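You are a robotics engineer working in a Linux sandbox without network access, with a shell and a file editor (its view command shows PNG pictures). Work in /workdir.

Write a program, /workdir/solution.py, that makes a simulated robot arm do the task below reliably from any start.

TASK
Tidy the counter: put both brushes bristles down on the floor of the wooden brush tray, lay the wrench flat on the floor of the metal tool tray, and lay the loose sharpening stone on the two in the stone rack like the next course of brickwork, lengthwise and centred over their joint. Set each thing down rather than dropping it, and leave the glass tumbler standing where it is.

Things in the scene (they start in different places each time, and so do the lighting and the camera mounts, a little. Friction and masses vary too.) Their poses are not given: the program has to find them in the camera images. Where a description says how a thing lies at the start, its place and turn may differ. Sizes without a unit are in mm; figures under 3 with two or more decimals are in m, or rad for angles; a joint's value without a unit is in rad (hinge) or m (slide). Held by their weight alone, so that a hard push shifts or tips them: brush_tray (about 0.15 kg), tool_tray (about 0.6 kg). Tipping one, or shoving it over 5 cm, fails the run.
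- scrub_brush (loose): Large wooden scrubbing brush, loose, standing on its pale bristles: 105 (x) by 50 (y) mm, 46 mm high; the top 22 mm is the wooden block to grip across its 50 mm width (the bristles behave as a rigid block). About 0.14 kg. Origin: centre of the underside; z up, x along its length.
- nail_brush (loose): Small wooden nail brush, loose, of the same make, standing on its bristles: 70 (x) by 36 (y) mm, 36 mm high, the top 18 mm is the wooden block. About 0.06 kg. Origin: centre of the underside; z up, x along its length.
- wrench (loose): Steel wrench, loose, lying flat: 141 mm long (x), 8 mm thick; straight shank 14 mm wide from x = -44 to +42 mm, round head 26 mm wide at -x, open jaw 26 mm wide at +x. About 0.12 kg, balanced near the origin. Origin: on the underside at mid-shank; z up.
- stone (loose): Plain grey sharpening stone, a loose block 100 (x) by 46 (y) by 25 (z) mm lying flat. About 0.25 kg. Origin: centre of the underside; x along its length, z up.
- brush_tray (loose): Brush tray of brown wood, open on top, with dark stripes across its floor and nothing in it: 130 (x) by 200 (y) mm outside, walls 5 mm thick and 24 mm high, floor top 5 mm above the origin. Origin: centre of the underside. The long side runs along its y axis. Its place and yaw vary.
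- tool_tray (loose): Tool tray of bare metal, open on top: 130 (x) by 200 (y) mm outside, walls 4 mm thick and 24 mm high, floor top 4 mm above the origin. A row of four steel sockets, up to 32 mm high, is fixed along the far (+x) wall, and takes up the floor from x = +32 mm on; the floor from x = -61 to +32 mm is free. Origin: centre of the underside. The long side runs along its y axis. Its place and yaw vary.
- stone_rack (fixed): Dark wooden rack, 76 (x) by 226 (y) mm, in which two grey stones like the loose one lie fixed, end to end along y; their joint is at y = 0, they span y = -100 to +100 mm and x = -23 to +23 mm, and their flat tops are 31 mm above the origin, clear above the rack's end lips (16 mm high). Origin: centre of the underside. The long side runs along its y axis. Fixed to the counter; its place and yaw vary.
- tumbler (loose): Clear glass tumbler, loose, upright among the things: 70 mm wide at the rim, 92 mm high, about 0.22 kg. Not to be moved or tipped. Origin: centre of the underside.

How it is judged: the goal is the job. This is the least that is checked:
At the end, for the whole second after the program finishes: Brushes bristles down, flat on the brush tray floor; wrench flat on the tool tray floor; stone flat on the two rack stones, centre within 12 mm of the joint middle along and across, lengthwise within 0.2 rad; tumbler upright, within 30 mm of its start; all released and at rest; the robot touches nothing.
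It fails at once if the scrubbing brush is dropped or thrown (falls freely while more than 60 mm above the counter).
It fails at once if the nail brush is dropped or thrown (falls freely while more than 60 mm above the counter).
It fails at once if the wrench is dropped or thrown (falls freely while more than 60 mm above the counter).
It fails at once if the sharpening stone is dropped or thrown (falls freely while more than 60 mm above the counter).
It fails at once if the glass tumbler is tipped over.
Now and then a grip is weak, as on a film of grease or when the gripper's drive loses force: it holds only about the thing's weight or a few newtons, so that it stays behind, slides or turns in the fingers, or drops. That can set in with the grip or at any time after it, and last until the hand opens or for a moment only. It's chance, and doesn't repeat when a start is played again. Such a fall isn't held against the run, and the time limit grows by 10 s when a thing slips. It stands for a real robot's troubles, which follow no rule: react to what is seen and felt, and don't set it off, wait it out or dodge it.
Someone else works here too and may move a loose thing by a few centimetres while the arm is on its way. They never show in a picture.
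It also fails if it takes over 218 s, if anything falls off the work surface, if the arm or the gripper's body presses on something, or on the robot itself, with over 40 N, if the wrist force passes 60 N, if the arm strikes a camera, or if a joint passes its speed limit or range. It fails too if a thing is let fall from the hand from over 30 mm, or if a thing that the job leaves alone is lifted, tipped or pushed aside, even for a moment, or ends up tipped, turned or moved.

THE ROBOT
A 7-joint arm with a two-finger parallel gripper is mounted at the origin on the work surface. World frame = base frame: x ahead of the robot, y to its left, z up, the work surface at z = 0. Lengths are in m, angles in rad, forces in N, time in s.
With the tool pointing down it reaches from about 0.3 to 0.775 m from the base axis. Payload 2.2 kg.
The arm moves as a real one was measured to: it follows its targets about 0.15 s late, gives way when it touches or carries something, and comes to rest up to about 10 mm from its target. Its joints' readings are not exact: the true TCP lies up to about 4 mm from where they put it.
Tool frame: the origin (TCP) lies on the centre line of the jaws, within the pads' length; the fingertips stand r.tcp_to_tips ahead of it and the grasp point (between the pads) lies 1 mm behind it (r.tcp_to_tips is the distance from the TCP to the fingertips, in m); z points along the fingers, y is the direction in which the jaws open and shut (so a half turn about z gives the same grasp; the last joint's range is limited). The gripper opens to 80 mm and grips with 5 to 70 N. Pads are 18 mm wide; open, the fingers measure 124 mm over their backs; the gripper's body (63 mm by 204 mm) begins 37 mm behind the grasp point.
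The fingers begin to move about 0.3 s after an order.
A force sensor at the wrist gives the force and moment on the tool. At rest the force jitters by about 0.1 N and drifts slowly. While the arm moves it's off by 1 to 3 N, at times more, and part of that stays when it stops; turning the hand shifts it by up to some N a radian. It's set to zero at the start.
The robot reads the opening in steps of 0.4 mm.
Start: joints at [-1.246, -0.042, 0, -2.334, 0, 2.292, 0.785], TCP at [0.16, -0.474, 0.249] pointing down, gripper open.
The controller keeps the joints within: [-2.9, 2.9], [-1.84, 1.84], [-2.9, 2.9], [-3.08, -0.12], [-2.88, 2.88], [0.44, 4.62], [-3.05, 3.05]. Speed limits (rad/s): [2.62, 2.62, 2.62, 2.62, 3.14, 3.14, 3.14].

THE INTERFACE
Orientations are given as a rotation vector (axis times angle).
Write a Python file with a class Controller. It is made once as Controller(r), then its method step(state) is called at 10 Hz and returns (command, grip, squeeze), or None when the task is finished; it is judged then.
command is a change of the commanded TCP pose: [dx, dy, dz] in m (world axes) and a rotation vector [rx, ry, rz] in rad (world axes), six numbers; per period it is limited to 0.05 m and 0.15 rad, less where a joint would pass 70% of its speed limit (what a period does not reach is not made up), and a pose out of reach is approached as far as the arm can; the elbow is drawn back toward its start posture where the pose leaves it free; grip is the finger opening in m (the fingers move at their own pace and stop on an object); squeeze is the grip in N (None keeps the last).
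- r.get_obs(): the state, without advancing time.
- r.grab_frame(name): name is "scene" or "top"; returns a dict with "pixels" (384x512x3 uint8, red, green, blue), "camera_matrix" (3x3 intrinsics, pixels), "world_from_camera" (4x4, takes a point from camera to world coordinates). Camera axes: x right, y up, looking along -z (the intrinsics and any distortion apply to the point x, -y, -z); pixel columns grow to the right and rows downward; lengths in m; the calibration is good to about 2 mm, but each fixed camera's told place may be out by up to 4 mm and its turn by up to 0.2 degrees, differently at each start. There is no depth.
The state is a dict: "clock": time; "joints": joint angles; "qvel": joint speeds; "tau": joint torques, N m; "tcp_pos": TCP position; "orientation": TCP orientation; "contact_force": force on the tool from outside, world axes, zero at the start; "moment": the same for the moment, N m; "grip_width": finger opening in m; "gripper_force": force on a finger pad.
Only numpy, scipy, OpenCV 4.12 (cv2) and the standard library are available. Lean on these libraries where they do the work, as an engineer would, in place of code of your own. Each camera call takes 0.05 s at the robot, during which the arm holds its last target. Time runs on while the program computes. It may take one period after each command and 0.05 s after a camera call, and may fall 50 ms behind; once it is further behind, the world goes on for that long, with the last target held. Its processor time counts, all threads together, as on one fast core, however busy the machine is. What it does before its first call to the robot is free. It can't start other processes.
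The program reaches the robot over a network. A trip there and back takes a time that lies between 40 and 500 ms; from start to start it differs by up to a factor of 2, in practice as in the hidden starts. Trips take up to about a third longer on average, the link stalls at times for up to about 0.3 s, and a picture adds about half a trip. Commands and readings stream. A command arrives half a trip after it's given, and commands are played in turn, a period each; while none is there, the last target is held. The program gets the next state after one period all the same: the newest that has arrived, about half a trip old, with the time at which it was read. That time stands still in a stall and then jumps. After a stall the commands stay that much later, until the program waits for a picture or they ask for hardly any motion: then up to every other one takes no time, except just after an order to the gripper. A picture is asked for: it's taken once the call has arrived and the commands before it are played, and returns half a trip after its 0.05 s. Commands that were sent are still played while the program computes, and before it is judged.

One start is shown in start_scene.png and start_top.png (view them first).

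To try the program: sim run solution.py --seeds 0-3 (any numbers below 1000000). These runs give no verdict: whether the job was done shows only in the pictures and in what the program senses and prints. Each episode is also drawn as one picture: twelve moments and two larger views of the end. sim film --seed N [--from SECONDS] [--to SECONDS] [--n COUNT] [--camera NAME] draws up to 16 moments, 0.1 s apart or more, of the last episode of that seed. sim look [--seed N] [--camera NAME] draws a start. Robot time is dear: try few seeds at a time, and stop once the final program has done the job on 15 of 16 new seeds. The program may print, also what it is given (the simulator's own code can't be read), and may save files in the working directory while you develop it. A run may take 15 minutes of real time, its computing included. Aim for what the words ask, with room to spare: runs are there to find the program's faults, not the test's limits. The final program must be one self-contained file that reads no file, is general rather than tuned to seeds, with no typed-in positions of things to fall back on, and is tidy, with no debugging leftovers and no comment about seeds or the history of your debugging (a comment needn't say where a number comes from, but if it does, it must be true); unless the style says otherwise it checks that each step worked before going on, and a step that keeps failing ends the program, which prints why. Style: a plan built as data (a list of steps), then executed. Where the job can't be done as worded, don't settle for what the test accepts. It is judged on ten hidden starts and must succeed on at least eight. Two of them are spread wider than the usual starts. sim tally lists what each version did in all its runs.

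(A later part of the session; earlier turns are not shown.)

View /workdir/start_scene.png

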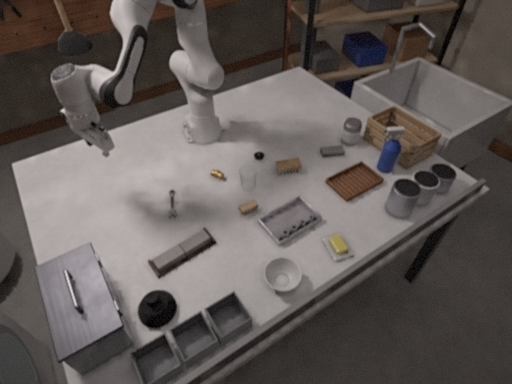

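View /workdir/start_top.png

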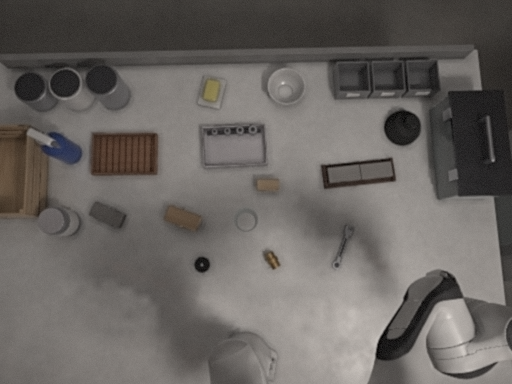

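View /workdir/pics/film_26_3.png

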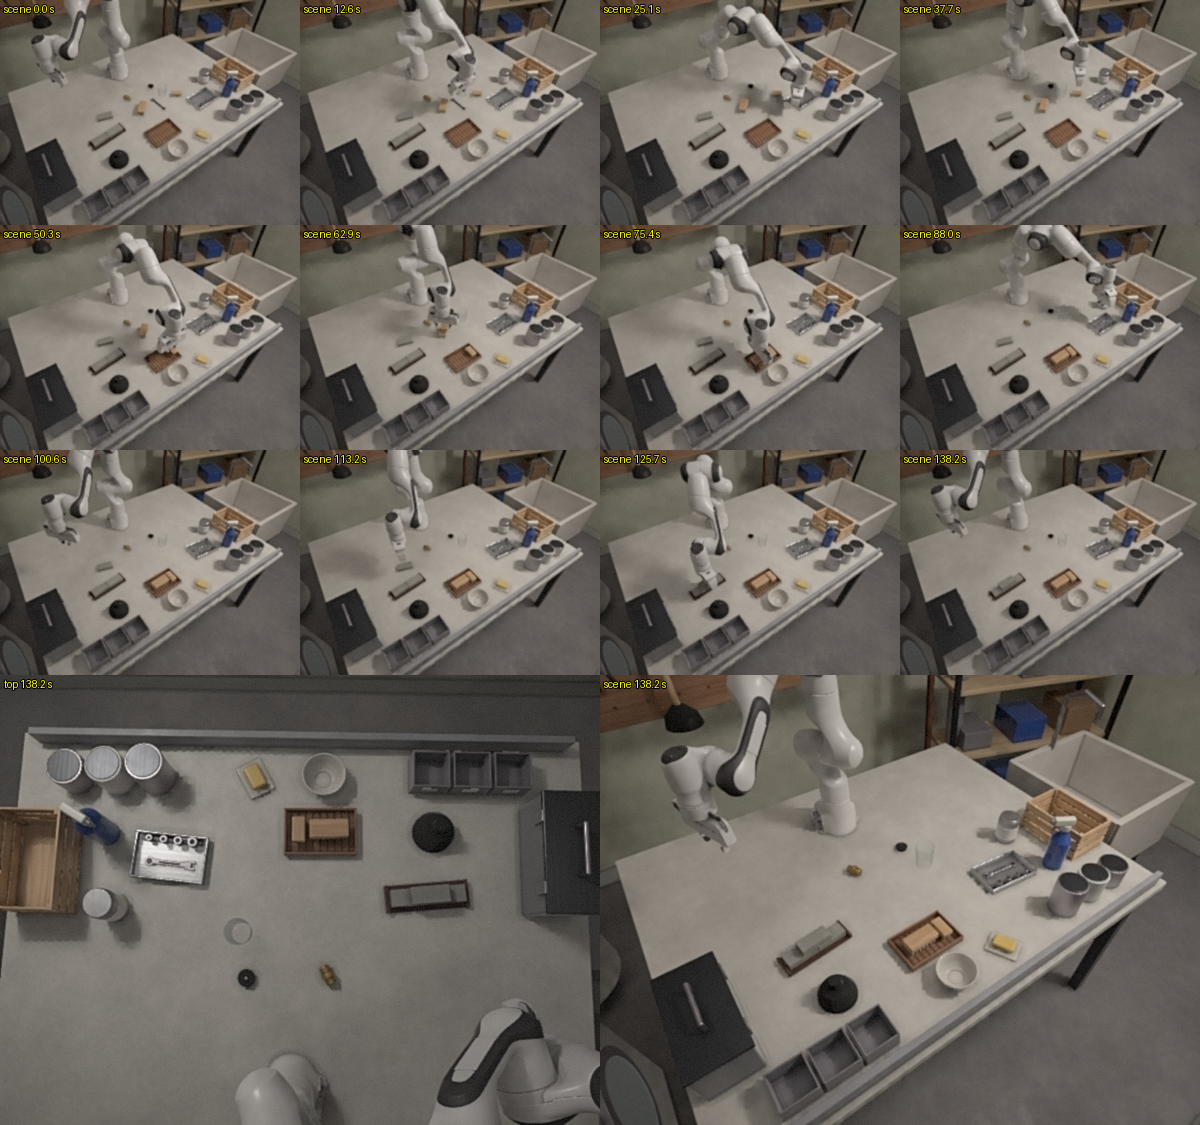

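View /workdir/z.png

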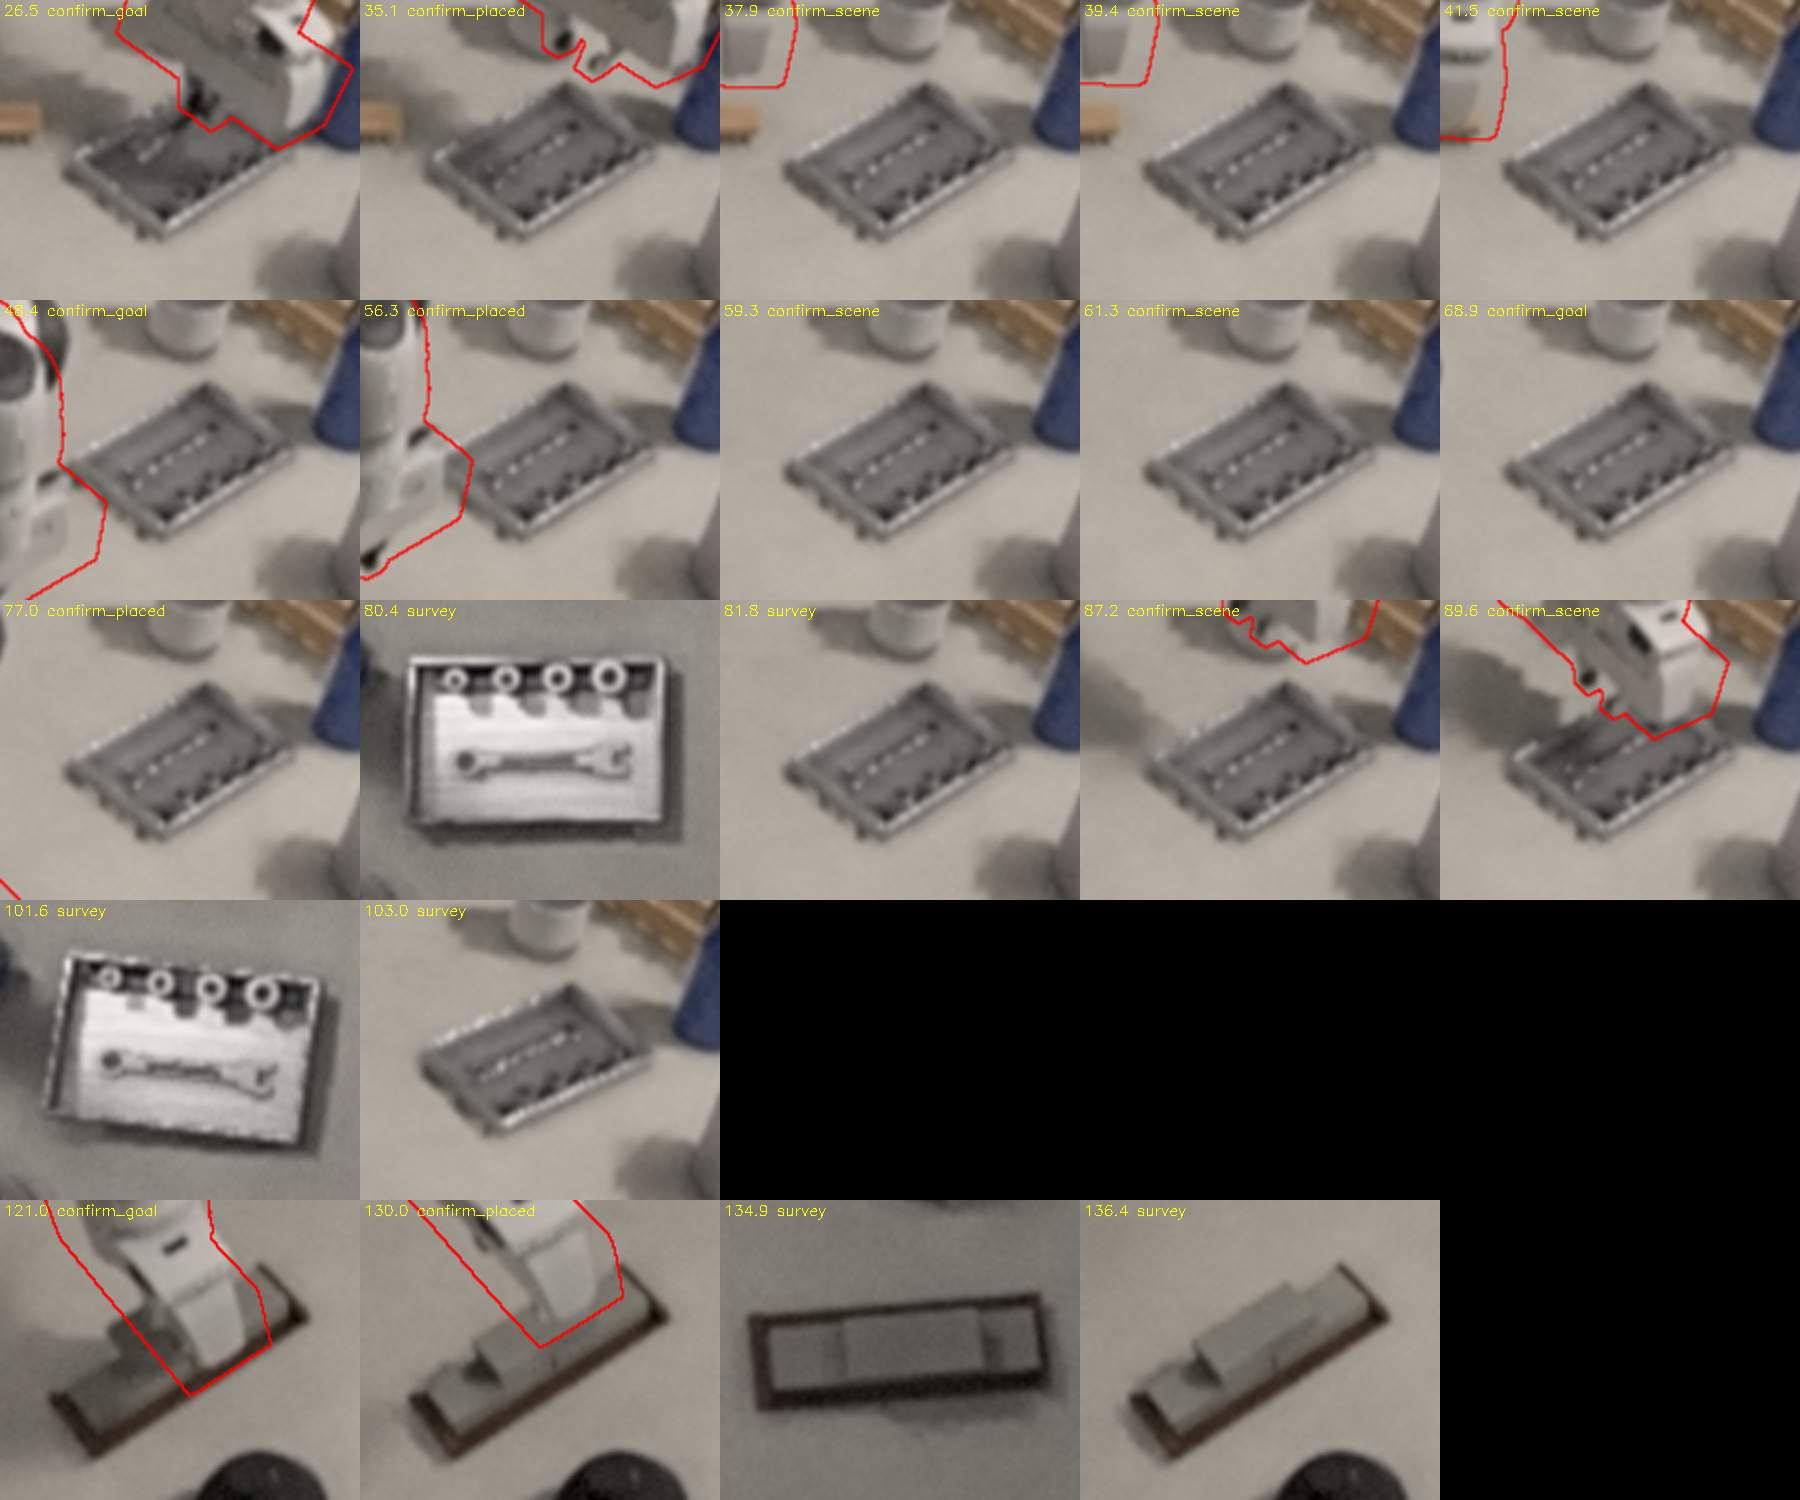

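```bash
cd /workdir; cat > dev/tr.py <<'E'
import sys,pickle; sys.path.insert(0,'.')
from solution import *
np.set_printoptions(precision=1,suppress=True,linewidth=200)
R=pickle.load(open(f'runs/s{sys.argv[1]}.pkl','rb'))
for a,b in zip(sys.argv[2::2],sys.argv[3::2]):
  for tag,st,aim in R['log']:
    if float(a)<=st['clock']<=float(b):
        az=np.arctan2(aim[1],aim[0]); e=(st['tcp_pos']-aim[:3])@rot_z(az); r=rotation_between(hand_rotation(aim),Rotation.from_rotvec(st['orientation']).as_matrix())@rot_z(az)
        print(f"{st['clock']:.2f} {tag[:9]:9s} aimz {aim[2]*1e3:.1f} z {st['tcp_pos'][2]*1e3:.1f} rad,tan",e[:2]*1e3,'rot',r*1e3,'F',st['contact_force'],f"w {st['grip_width']*1e3:.1f} gf {st['gripper_force']:.0f}")
  print()
E
python3 dev/tr.py 3 18 24.5 117 121 123 129.5
```

```text
18.11 reach     aimz 19.6 z 22.2 rad,tan [ 0.8 -1.5] rot [-11.5   0.3   8.5] F [-1.  -0.3 -0.2] w 34.0 gf 0
18.21 reach     aimz 19.6 z 22.3 rad,tan [ 1.1 -1.5] rot [-11.   -0.    8.4] F [-0.3  0.   0. ] w 34.0 gf 0
18.27 reach     aimz 19.6 z 22.3 rad,tan [ 1.2 -1.4] rot [-10.7  -0.1   8.2] F [-0.5 -0.1  0. ] w 34.0 gf 0
18.40 reach     aimz 19.6 z 22.3 rad,tan [ 1.2 -1.2] rot [-10.    0.1   7.8] F [-0.7 -0.1  0. ] w 34.0 gf 0
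18.49 reach     aimz 19.6 z 22.3 rad,tan [ 1.2 -1. ] rot [-9.4  0.3  7.3] F [-0.3 -0.3  0.1] w 34.0 gf 0
18.60 reach     aimz 19.6 z 22.1 rad,tan [ 1.1 -0.8] rot [-8.6  0.8  6.7] F [-0.5  0.1 -0.1] w 34.0 gf 0
18.71 reach     aimz 19.6 z 21.5 rad,tan [ 0.9 -0.6] rot [-7.7  1.4  6. ] F [-0.6  0.2 -0.5] w 34.0 gf 0
18.78 reach_tab aimz 18.5 z 21.1 rad,tan [ 0.7 -0.5] rot [-7.   1.7  5.5] F [-0.5 -0.1 -0.3] w 34.0 gf 0
18.91 reach_tab aimz 17.4 z 20.4 rad,tan [ 0.5 -0.3] rot [-6.   2.2  4.8] F [-0.2  0.1 -0. ] w 34.0 gf 0
19.01 reach_tab aimz 16.3 z 20.2 rad,tan [ 0.4 -0.2] rot [-5.4  2.3  4.4] F [-0.5  0.  -0.2] w 34.0 gf 0
19.05 reach_tab aimz 15.2 z 20.1 rad,tan [ 0.4 -0.2] rot [-5.2  2.3  4.2] F [-0.7  0.1 -0.3] w 34.0 gf 0
19.21 reach_tab aimz 14.1 z 20.1 rad,tan [ 0.5 -0.3] rot [-4.4  2.1  3.6] F [-0.3  0.1 -0.3] w 34.0 gf 0
19.31 reach_tab aimz 13.0 z 20.0 rad,tan [ 0.5 -0.4] rot [-4.   1.9  3.3] F [-0.4 -0.1 -0.4] w 34.0 gf 0
19.41 reach_tab aimz 11.9 z 20.0 rad,tan [ 0.6 -0.5] rot [-3.7  1.6  3.1] F [-0.6 -0.1 -0. ] w 34.0 gf 0
19.50 reach_tab aimz 10.8 z 19.7 rad,tan [ 0.6 -0.5] rot [-3.5  1.3  3. ] F [-0.6 -0.4 -0.1] w 34.0 gf 0
19.55 reach_tab aimz 9.7 z 19.4 rad,tan [ 0.6 -0.5] rot [-3.3  1.1  2.9] F [ 0.   0.  -0.2] w 34.0 gf 0
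19.70 reach_tab aimz 8.6 z 17.6 rad,tan [ 0.3 -0.5] rot [-2.9  0.9  2.8] F [ 0.1  0.1 -0. ] w 34.0 gf 0
19.81 reach_tab aimz 7.5 z 16.2 rad,tan [ 0.  -0.4] rot [-2.6  0.7  2.6] F [ 0.2 -0.6  0.3] w 34.0 gf 0
19.91 reach_tab aimz 6.4 z 15.0 rad,tan [-0.2 -0.3] rot [-2.3  0.6  2.4] F [-0.7  0.1 -0. ] w 34.0 gf 0
19.99 reach_tab aimz 5.3 z 14.2 rad,tan [-0.4 -0.1] rot [-2.   0.6  2.3] F [-0.6  0.3  0. ] w 34.0 gf 0
20.11 reach_tab aimz 4.2 z 12.9 rad,tan [-0.6  0.1] rot [-1.7  0.6  2.1] F [-0.8 -0.2 -0.5] w 34.0 gf 0
20.18 reach_tab aimz 3.1 z 12.2 rad,tan [-0.8  0.2] rot [-1.5  0.6  2. ] F [-0.6 -0.4 -0.5] w 34.0 gf 0
20.29 reach_tab aimz 2.0 z 11.0 rad,tan [-1.   0.3] rot [-1.2  0.6  1.8] F [-0.8  0.2 -0.5] w 34.0 gf 0
20.41 reach_tab aimz 0.9 z 10.6 rad,tan [-0.9  0.3] rot [-1.  -0.1  1.6] F [-1.9  0.1  3.1] w 34.0 gf 2
20.48 reach_tab aimz -0.2 z 10.6 rad,tan [-0.9  0.3] rot [-0.9 -0.   1.5] F [-1.9 -0.1  3.1] w 34.0 gf 2
20.60 reach_tab aimz -1.3 z 10.5 rad,tan [-1.   0.3] rot [-0.7  0.1  1.4] F [-1.9 -0.   3.8] w 34.0 gf 2
20.68 reach_tab aimz -2.4 z 10.4 rad,tan [-0.9  0.3] rot [-0.6  0.2  1.3] F [-2.3 -0.   4.8] w 34.0 gf 3
20.80 reach_tab aimz 7.4 z 10.4 rad,tan [-1.   0.3] rot [-0.4  0.3  1.3] F [-2.8  0.3  6.4] w 34.0 gf 3
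20.89 reach_tab aimz 7.9 z 10.3 rad,tan [-1.   0.3] rot [-0.3  0.4  1.3] F [-3.   0.   7.4] w 34.0 gf 4
20.98 reach_tab aimz 8.8 z 10.2 rad,tan [-1.   0.3] rot [-0.2  0.5  1.3] F [-3.2  0.3  8.3] w 34.0 gf 4
21.11 reach_tab aimz 9.4 z 10.2 rad,tan [-1.   0.3] rot [-0.2  0.6  1.2] F [-3.4  0.1  9.6] w 34.0 gf 5
21.19 grip      aimz 9.4 z 10.1 rad,tan [-1.   0.3] rot [-0.2  0.7  1.2] F [-3.2  0.4 10.2] w 34.0 gf 5
21.28 grip      aimz 9.4 z 10.1 rad,tan [-1.   0.3] rot [-0.2  0.8  1.2] F [-3.6 -0.2 11.5] w 34.0 gf 6
21.40 grip      aimz 9.4 z 10.1 rad,tan [-0.9  0.3] rot [-0.3  0.7  1.2] F [-4.5 -0.5 12.2] w 34.0 gf 6
21.51 grip      aimz 9.4 z 10.2 rad,tan [-0.8  0.3] rot [0.  0.4 1.1] F [-5.8 -0.3 11. ] w 34.0 gf 6
21.54 grip      aimz 9.4 z 10.2 rad,tan [-0.8  0.3] rot [0.1 0.4 1.1] F [-6.2 -0.5 10.7] w 34.0 gf 5
21.68 grip      aimz 9.4 z 10.2 rad,tan [-0.8  0.3] rot [0.4 0.3 0.9] F [-6.  -0.4 10.1] w 34.0 gf 5
21.81 grip      aimz 9.4 z 10.2 rad,tan [-0.7  0.3] rot [0.5 0.3 0.8] F [-5.9 -0.4  9.8] w 34.0 gf 5
21.91 grip      aimz 9.4 z 10.2 rad,tan [-0.7  0.3] rot [0.5 0.3 0.8] F [-5.6 -0.3  9.5] w 34.0 gf 5
21.97 grip      aimz 9.4 z 10.2 rad,tan [-0.7  0.3] rot [0.5 0.3 0.8] F [-5.6 -0.4  9.6] w 34.0 gf 5
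22.11 grip      aimz 9.4 z 10.7 rad,tan [0.3 0.1] rot [ 0.2 -1.6  0.6] F [-0.2 -0.5  1.3] w 26.5 gf 1
22.21 grip      aimz 9.4 z 10.9 rad,tan [ 0.7 -0.1] rot [ 0.  -2.2  0.5] F [-0.4 -0.2  0.1] w 16.6 gf 0
22.31 grip      aimz 9.4 z 10.8 rad,tan [ 0.7 -0.1] rot [-0.1 -2.1  0.7] F [-0.7  0.2  0.9] w 13.2 gf 50
22.41 grip      aimz 9.4 z 10.8 rad,tan [ 0.6 -0.1] rot [-0.1 -2.1  0.8] F [-0.8 -0.1  1.5] w 13.2 gf 50
22.51 carry     aimz 11.5 z 10.8 rad,tan [ 0.6 -0.1] rot [-0.1 -2.1  0.8] F [-1.1  0.1  1.8] w 13.2 gf 50
22.61 carry     aimz 17.2 z 10.8 rad,tan [ 0.6 -0.1] rot [-0.1 -2.1  0.8] F [-1.  -0.3  2. ] w 13.2 gf 50
22.66 carry     aimz 25.3 z 10.8 rad,tan [ 0.7 -0.1] rot [-0.1 -2.1  0.8] F [-1.1 -0.   2.1] w 13.2 gf 50
22.81 carry     aimz 34.5 z 10.8 rad,tan [ 0.7 -0.1] rot [-0.1 -2.1  0.8] F [-1.  -0.1  2.2] w 13.2 gf 50
22.88 carry     aimz 43.7 z 10.8 rad,tan [ 0.6 -0.1] rot [-0.  -2.1  0.8] F [-1.5 -0.2  2.6] w 13.2 gf 50
22.97 carry     aimz 51.8 z 10.8 rad,tan [ 0.7 -0.1] rot [-0.  -2.1  0.8] F [-1.2 -0.2  2.5] w 13.2 gf 50
23.05 carry     aimz 57.5 z 10.8 rad,tan [ 0.7 -0.1] rot [-0.  -2.1  0.8] F [-1.4 -0.3  2.6] w 13.2 gf 50
23.21 carry     aimz 59.6 z 10.9 rad,tan [ 0.8 -0.1] rot [ 0.  -2.4  0.7] F [-1.  -0.1 -0.3] w 13.2 gf 50
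23.27 carry     aimz 59.6 z 11.1 rad,tan [-0.7 -1.3] rot [ 0.  -3.2 -7.5] F [-0.7  0.  -1.1] w 13.2 gf 50
23.38 carry     aimz 59.6 z 12.8 rad,tan [-3.7 -4.9] rot [  0.1  -8.4 -31.1] F [-0.1 -0.1 -1.7] w 13.2 gf 50
23.49 carry     aimz 59.6 z 18.4 rad,tan [ -8.8 -10.5] rot [  0.1 -20.1 -68.3] F [-0.4 -0.1 -2.1] w 13.2 gf 50
23.57 carry     aimz 59.6 z 24.8 rad,tan [-18.  -18.1] rot [   0.1  -27.4 -117.5] F [ 0.4  0.7 -2. ] w 13.2 gf 50
23.68 carry     aimz 59.6 z 36.3 rad,tan [-30.3 -27.3] rot [  -0.2  -30.4 -177.3] F [-0.4 -0.5 -1. ] w 13.2 gf 50
23.76 carry     aimz 59.6 z 43.0 rad,tan [-46.8 -37.6] rot [  -0.3  -30.5 -246.6] F [ 0.7  0.2 -1. ] w 13.2 gf 50
23.90 carry     aimz 59.6 z 50.8 rad,tan [-66.6 -48.9] rot [  -0.4  -29.6 -324.1] F [-0.1  0.5 -0.2] w 13.2 gf 50
23.98 carry     aimz 59.6 z 52.0 rad,tan [-86.6 -61.2] rot [   0.4  -29.5 -407.1] F [-0.5 -0.5 -1. ] w 13.2 gf 50
24.07 carry     aimz 59.6 z 52.2 rad,tan [-106.5  -73.3] rot [   2.2  -30.  -490.4] F [-0.4  0.1 -2.4] w 13.2 gf 50
24.21 carry     aimz 59.6 z 55.7 rad,tan [-120.1  -83. ] rot [   7.1  -36.6 -559.6] F [-0.  -0.7 -1.7] w 13.2 gf 50
24.26 carry     aimz 59.6 z 57.9 rad,tan [-135.1  -96.1] rot [  10.2  -39.5 -648.2] F [-0.8  0.3 -1.5] w 13.2 gf 50
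24.38 carry     aimz 59.6 z 62.1 rad,tan [-137.1 -103.9] rot [  18.6  -44.2 -702.8] F [-1.   0.5 -0.7] w 13.2 gf 50
24.50 carry     aimz 59.6 z 63.1 rad,tan [-133.8 -111.2] rot [  23.4  -46.  -741.8] F [-1.9 -0.1  0.8] w 13.2 gf 50

117.05 grip      aimz 16.0 z 17.9 rad,tan [1.4 0.2] rot [4.4 0.8 1.7] F [-0.5 -0.1 -0.1] w 76.0 gf 0
117.12 grip      aimz 16.0 z 17.9 rad,tan [1.4 0.3] rot [4.7 0.8 1.7] F [-0.4  0.1 -0.1] w 76.0 gf 0
117.21 grip      aimz 16.0 z 17.9 rad,tan [1.4 0.4] rot [5.  0.8 1.6] F [-0.8 -0.2 -0.1] w 76.0 gf 0
117.34 grip      aimz 16.0 z 17.9 rad,tan [1.4 0.5] rot [5.5 0.8 1.5] F [-0.6 -0.4  0.3] w 76.0 gf 0
117.46 grip      aimz 16.0 z 17.9 rad,tan [1.4 0.5] rot [5.9 0.8 1.2] F [-0.7 -0.4 -0. ] w 72.6 gf 0
117.56 grip      aimz 16.0 z 17.9 rad,tan [1.4 0.5] rot [6.3 0.8 1. ] F [-0.4 -0.3  0.3] w 63.5 gf 0
117.66 grip      aimz 16.0 z 17.9 rad,tan [1.4 0.5] rot [6.6 0.7 0.7] F [-1.8  0.9 -0.3] w 53.7 gf 0
117.75 grip      aimz 16.0 z 17.8 rad,tan [1.4 0.3] rot [6.8 0.7 0.3] F [-0.7 -0.2 -0.4] w 45.7 gf 50
117.84 grip      aimz 16.0 z 17.8 rad,tan [1.4 0.4] rot [7.1 0.7 0.2] F [-0.8 -0.3  1.3] w 45.7 gf 50
117.91 carry     aimz 17.7 z 17.8 rad,tan [1.4 0.4] rot [7.2 0.7 0.4] F [-1.   0.1  1.1] w 45.7 gf 50
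117.96 carry     aimz 22.3 z 17.8 rad,tan [1.4 0.4] rot [7.3 0.7 0.6] F [-0.6 -0.3  0.1] w 45.7 gf 37
118.15 carry     aimz 29.2 z 17.8 rad,tan [1.4 0.4] rot [7.5 0.7 1.7] F [-0.7 -0.2  0.7] w 45.7 gf 32
118.25 carry     aimz 37.5 z 17.8 rad,tan [1.4 0.4] rot [7.6 0.7 2.4] F [-0.6 -0.1  0.7] w 45.7 gf 32
118.36 carry     aimz 46.5 z 17.8 rad,tan [1.4 0.4] rot [7.6 0.7 3.1] F [-0.9 -0.   0.8] w 45.7 gf 32
118.44 carry     aimz 55.5 z 17.8 rad,tan [1.4 0.4] rot [7.7 0.7 3.7] F [-0.7 -0.   0.7] w 45.7 gf 32
118.51 carry     aimz 63.8 z 17.8 rad,tan [1.4 0.3] rot [7.7 0.7 4.1] F [-0.7 -0.2  0.7] w 45.7 gf 32
118.65 carry     aimz 70.7 z 17.8 rad,tan [1.4 0.3] rot [7.7 0.6 5. ] F [-0.6 -0.4  1.2] w 45.7 gf 32
118.73 carry     aimz 75.3 z 17.8 rad,tan [1.4 0.3] rot [7.7 0.6 5.5] F [-0.8 -0.   0.9] w 45.7 gf 32
118.85 carry     aimz 77.0 z 17.9 rad,tan [1.6 0.3] rot [7.6 0.4 6.5] F [-0.6  0.3 -1.7] w 45.7 gf 32
118.94 carry     aimz 77.0 z 18.1 rad,tan [-2.2 -0.9] rot [ 7.4 -0.5 -3.6] F [-0.5  0.2 -2.9] w 45.7 gf 32
119.05 carry     aimz 77.0 z 20.4 rad,tan [-11.4  -4.2] rot [  7.2  -6.2 -32.8] F [ 0.4 -0.  -2.9] w 45.7 gf 32
119.13 carry     aimz 77.0 z 25.3 rad,tan [-25.3  -9.2] rot [  7.5 -16.5 -76.9] F [-1.7 -0.1 -4. ] w 45.7 gf 32
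119.25 carry     aimz 77.0 z 35.3 rad,tan [-41.6 -15.1] rot [   9.   -28.3 -130.6] F [-0.1 -0.6 -2.3] w 45.7 gf 32
119.36 carry     aimz 77.0 z 45.8 rad,tan [-62.8 -21.4] rot [  11.   -30.3 -189. ] F [-1.  -0.1 -2.8] w 45.7 gf 32
119.36 carry     aimz 77.0 z 45.8 rad,tan [-85.4 -28.1] rot [  11.5  -30.2 -247. ] F [-1.  -0.1 -2.8] w 45.7 gf 32
119.56 carry     aimz 77.0 z 62.3 rad,tan [-107.3  -33.8] rot [  14.   -29.  -300.1] F [-0.7  0.3 -2.8] w 45.7 gf 32
119.66 carry     aimz 77.0 z 67.1 rad,tan [-125.4  -38.6] rot [  14.8  -27.9 -343.7] F [-0.2 -0.1 -2.3] w 45.7 gf 32
119.76 carry     aimz 77.0 z 69.2 rad,tan [-137.3  -41.8] rot [  14.7  -27.4 -371.3] F [-0.5 -0.3 -2.8] w 45.7 gf 32
119.86 carry     aimz 77.0 z 70.4 rad,tan [-139.7  -41.8] rot [  14.   -29.4 -374.3] F [-1.4 -0.6 -4.1] w 45.7 gf 32
119.95 confirm_g aimz 77.0 z 74.3 rad,tan [-132.1  -38.7] rot [  13.7  -33.9 -358.1] F [-2.4  0.9 -4.4] w 45.7 gf 32
120.05 confirm_g aimz 77.0 z 79.9 rad,tan [-116.6  -33.6] rot [  14.5  -40.  -324.6] F [-1.4  0.5 -2.8] w 45.7 gf 32
120.16 set_down  aimz 75.7 z 83.4 rad,tan [-94.7 -27.4] rot [  15.5  -43.8 -273.8] F [-0.8 -1.  -2.5] w 45.7 gf 32

123.15 set_down  aimz 56.0 z 54.0 rad,tan [ 0.6 -0. ] rot [10.  -0.5 -4.8] F [-0.8 -0.4 -2.4] w 45.7 gf 32
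123.24 set_down  aimz 56.0 z 53.9 rad,tan [ 0.7 -0.1] rot [ 9.  -0.5 -4.4] F [-0.7 -0.3 -2.9] w 45.7 gf 32
123.34 set_down  aimz 56.0 z 53.9 rad,tan [ 0.7 -0.1] rot [ 8.  -0.5 -3.9] F [-0.6 -0.3 -2.8] w 45.7 gf 32
123.41 set_down  aimz 56.0 z 53.9 rad,tan [ 0.7 -0.1] rot [ 7.3 -0.4 -3.6] F [-0.3 -0.6 -2.8] w 45.7 gf 32
123.53 set_down  aimz 56.0 z 53.9 rad,tan [ 0.6 -0.1] rot [ 6.3 -0.4 -2.9] F [-0.7 -0.8 -2.8] w 45.7 gf 32
123.63 set_down  aimz 56.0 z 53.8 rad,tan [0.6 0.1] rot [ 5.5 -0.4 -2.4] F [-0.5 -0.3 -2.6] w 45.7 gf 32
123.73 set_down  aimz 56.0 z 53.8 rad,tan [0.6 0.3] rot [ 4.8 -0.3 -1.8] F [-0.8 -0.3 -2.7] w 45.7 gf 32
123.80 set_down  aimz 56.0 z 53.8 rad,tan [0.6 0.4] rot [ 4.4 -0.3 -1.4] F [-0.9 -0.4 -2.8] w 45.7 gf 32
123.95 set_down  aimz 56.0 z 53.8 rad,tan [0.6 0.4] rot [ 3.4 -0.3 -0.9] F [-0.7 -0.4 -2.7] w 45.7 gf 32
123.99 set_down  aimz 56.0 z 53.8 rad,tan [0.6 0.4] rot [ 3.1 -0.3 -0.7] F [-0.6 -0.4 -3. ] w 45.7 gf 32
124.14 set_down  aimz 56.0 z 53.8 rad,tan [0.7 0.1] rot [ 2.2 -0.5 -0.3] F [-0.9 -0.5 -2.9] w 45.7 gf 32
124.24 set_down  aimz 56.0 z 54.0 rad,tan [ 0.9 -0. ] rot [ 1.7 -0.9 -0.1] F [-0.3 -0.2 -2.8] w 45.7 gf 32
124.28 set_down  aimz 56.0 z 54.1 rad,tan [ 1.  -0.1] rot [ 1.5 -1.  -0. ] F [-0.4 -0.7 -2.6] w 45.7 gf 32
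124.42 set_down  aimz 56.0 z 54.2 rad,tan [ 1.2 -0.3] rot [ 0.8 -1.4  0.3] F [-0.6 -0.6 -2.7] w 45.7 gf 32
124.50 set_down  aimz 56.0 z 54.2 rad,tan [ 1.2 -0.5] rot [ 0.5 -1.4  0.4] F [-0.4 -0.4 -2.7] w 45.7 gf 32
124.58 set_down  aimz 56.0 z 54.2 rad,tan [ 1.2 -0.7] rot [ 0.1 -1.4  0.5] F [-0.9 -0.3 -3. ] w 45.7 gf 32
124.73 set_down  aimz 56.0 z 54.2 rad,tan [ 1.2 -0.8] rot [-0.5 -1.4  0.8] F [-0.4 -0.4 -2.8] w 45.7 gf 32
124.82 set_down  aimz 56.0 z 54.2 rad,tan [ 1.2 -0.7] rot [-0.8 -1.4  1. ] F [-0.6 -0.3 -2.9] w 45.7 gf 32
124.92 set_down  aimz 56.0 z 54.2 rad,tan [ 1.2 -0.5] rot [-1.1 -1.4  1.5] F [-0.7 -0.1 -2.6] w 45.7 gf 32
125.04 set_down  aimz 54.9 z 54.1 rad,tan [ 1.2 -0.3] rot [-1.5 -1.3  2. ] F [-0.4 -0.3 -2.8] w 45.7 gf 32
125.14 set_down  aimz 53.8 z 54.2 rad,tan [ 1.2 -0.1] rot [-1.8 -1.4  2.4] F [-0.5 -0.4 -2.8] w 45.7 gf 32
125.25 set_down  aimz 52.7 z 54.1 rad,tan [ 1.2 -0. ] rot [-2.  -1.3  2.7] F [-0.5 -0.3 -2.7] w 45.7 gf 32
125.29 set_down  aimz 51.6 z 54.1 rad,tan [ 1.2 -0. ] rot [-2.1 -1.3  2.7] F [-0.4 -0.3 -2.5] w 45.7 gf 32
125.44 set_down  aimz 50.5 z 54.2 rad,tan [1.2 0. ] rot [-2.5 -1.4  3. ] F [-0.6 -0.3 -2.6] w 45.7 gf 32
125.51 set_down  aimz 49.4 z 54.1 rad,tan [1.2 0. ] rot [-2.6 -1.3  3. ] F [-0.7 -0.  -3.1] w 45.7 gf 32
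125.62 set_down  aimz 48.3 z 54.1 rad,tan [ 1.2 -0.1] rot [-2.9 -1.3  2.9] F [-0.5 -0.3 -2.6] w 45.7 gf 32
125.72 set_down  aimz 47.2 z 54.1 rad,tan [ 1.1 -0.3] rot [-3.1 -1.3  2.7] F [-0.5 -0.2 -2.6] w 45.7 gf 32
125.85 set_down  aimz 46.1 z 54.1 rad,tan [ 1.1 -0.6] rot [-3.4 -1.3  2.3] F [-0.5 -0.4 -2.8] w 45.7 gf 32
125.89 set_down  aimz 45.0 z 54.1 rad,tan [ 1.1 -0.7] rot [-3.5 -1.3  2.2] F [-0.4 -0.4 -2.8] w 45.7 gf 32
126.05 set_down  aimz 43.9 z 53.7 rad,tan [ 1.  -0.9] rot [-3.7 -0.6  2.1] F [-0.3 -0.3 -3. ] w 45.7 gf 32
126.15 set_down  aimz 42.8 z 52.7 rad,tan [ 0.5 -0.8] rot [-3.8  1.1  2.2] F [-0.7  0.  -2.9] w 45.7 gf 32
126.24 set_down  aimz 41.7 z 51.5 rad,tan [-0.1 -0.8] rot [-3.9  3.   2.3] F [-0.2 -0.6 -2.8] w 45.7 gf 32
126.35 set_down  aimz 40.6 z 50.2 rad,tan [-0.7 -0.6] rot [-4.   5.1  2.6] F [-0.9 -0.2 -1.9] w 45.7 gf 32
126.44 set_down  aimz 39.5 z 50.0 rad,tan [-0.8 -0.7] rot [-4.1  5.5  2.6] F [-0.5 -0.8 -1.2] w 45.7 gf 32
126.48 set_down  aimz 38.4 z 49.9 rad,tan [-0.8 -0.6] rot [-4.1  5.5  2.6] F [-1.2 -0.9 -0.8] w 45.7 gf 32
126.63 set_down  aimz 37.3 z 49.9 rad,tan [-0.8 -0.6] rot [-4.3  5.5  2.7] F [-1.3 -0.6  0.5] w 45.7 gf 32
126.75 set_down  aimz 36.2 z 49.9 rad,tan [-0.8 -0.6] rot [-4.4  5.6  2.8] F [-1.5 -0.1  2. ] w 45.7 gf 32
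126.85 set_down  aimz 46.8 z 49.8 rad,tan [-0.8 -0.7] rot [-4.5  5.8  2.7] F [-1.6 -0.4  2.4] w 45.7 gf 32
126.92 release   aimz 46.8 z 49.7 rad,tan [-0.9 -0.7] rot [-4.5  5.8  2.8] F [-1.2 -0.1  2.8] w 45.7 gf 32
127.03 release   aimz 46.8 z 49.6 rad,tan [-0.9 -0.7] rot [-4.5  6.   2.7] F [-1.5 -0.6  3.8] w 45.7 gf 32
127.12 release   aimz 46.8 z 49.4 rad,tan [-1.  -0.7] rot [-4.5  6.3  2.7] F [-0.3 -0.8  3.6] w 45.7 gf 32
127.20 release   aimz 46.8 z 49.0 rad,tan [-1.1 -0.6] rot [-4.5  6.9  2.8] F [-0.6 -0.5  3.9] w 45.7 gf 32
127.33 release   aimz 46.8 z 47.6 rad,tan [-1.2 -0.4] rot [-4.4  8.5  3.2] F [-0.1  0.1  3.3] w 45.7 gf 32
127.44 release   aimz 46.8 z 46.3 rad,tan [-1.3 -0.2] rot [-4.4 10.   3.5] F [-0.3 -0.6  3. ] w 45.7 gf 32
127.54 release   aimz 46.8 z 46.4 rad,tan [-1.1 -0.2] rot [-4.4  9.6  3.5] F [-0.8 -0.3 -1.7] w 45.7 gf 32
127.58 release   aimz 46.8 z 46.5 rad,tan [-0.9 -0.2] rot [-4.4  9.2  3.5] F [-0.6 -0.6 -2.7] w 45.7 gf 32
127.74 release   aimz 46.8 z 46.5 rad,tan [-0.9 -0.3] rot [-4.5  9.2  3.4] F [-0.5 -0.6 -2.6] w 45.7 gf 32
127.85 release   aimz 46.8 z 47.1 rad,tan [-0.1 -0.4] rot [-4.6  7.6  3.3] F [-0.6 -0.8 -0.2] w 52.2 gf 0
127.92 release   aimz 46.8 z 47.6 rad,tan [ 0.6 -0.4] rot [-4.6  6.2  3.2] F [-0.8 -0.6 -0. ] w 59.0 gf 0
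128.05 confirm_s aimz 49.4 z 47.8 rad,tan [ 0.8 -0.4] rot [-4.6  5.8  3.2] F [-0.6 -0.4 -0.1] w 71.4 gf 0
128.12 confirm_s aimz 56.5 z 47.8 rad,tan [ 0.8 -0.4] rot [-4.7  5.8  3.2] F [-0.6 -0.1 -0.1] w 75.2 gf 0
128.25 confirm_s aimz 66.9 z 47.8 rad,tan [ 0.8 -0.4] rot [-4.7  5.8  3.2] F [-0.5 -0.5 -0.1] w 76.0 gf 0
128.30 confirm_s aimz 79.6 z 47.8 rad,tan [ 0.8 -0.4] rot [-4.7  5.8  3.2] F [-0.5 -0.4 -0.1] w 76.0 gf 0
128.43 confirm_s aimz 93.4 z 47.8 rad,tan [ 0.8 -0.4] rot [-4.8  5.7  3.2] F [-0.6 -0.5 -0.3] w 76.0 gf 0
128.54 confirm_s aimz 107.2 z 47.8 rad,tan [ 0.8 -0.4] rot [-4.9  5.8  3.3] F [-0.6 -0.3 -0.3] w 76.0 gf 0
128.64 confirm_s aimz 119.9 z 47.8 rad,tan [ 0.8 -0.4] rot [-5.   5.8  3.3] F [-0.2 -0.5 -0.1] w 76.0 gf 0
128.75 confirm_s aimz 130.3 z 48.0 rad,tan [ 1.2 -0.4] rot [-5.   5.   3.4] F [-0.7  0.  -0.5] w 76.0 gf 0
128.85 confirm_s aimz 137.4 z 50.3 rad,tan [ 2.9 -0.4] rot [-5.   0.5  3.4] F [-0.7  0.4 -1.4] w 76.0 gf 0
128.94 confirm_s aimz 140.0 z 56.5 rad,tan [ 5.8 -0.4] rot [-5.2 -9.6  3.4] F [-1.6  0.1 -1.1] w 76.0 gf 0
129.05 confirm_p aimz 140.0 z 69.0 rad,tan [ 9.2 -0.5] rot [ -5.7 -19.6   3.3] F [-0.6  0.2 -2. ] w 76.0 gf 0
129.13 confirm_p aimz 140.0 z 81.1 rad,tan [10.8 -0.7] rot [ -6.4 -22.1   3.2] F [ 1.2  0.  -1.3] w 76.0 gf 0
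129.21 let_go    aimz 140.0 z 92.8 rad,tan [11.7 -0.8] rot [ -7.  -22.8   3.2] F [-0.6 -0.7  0.1] w 76.0 gf 0
```

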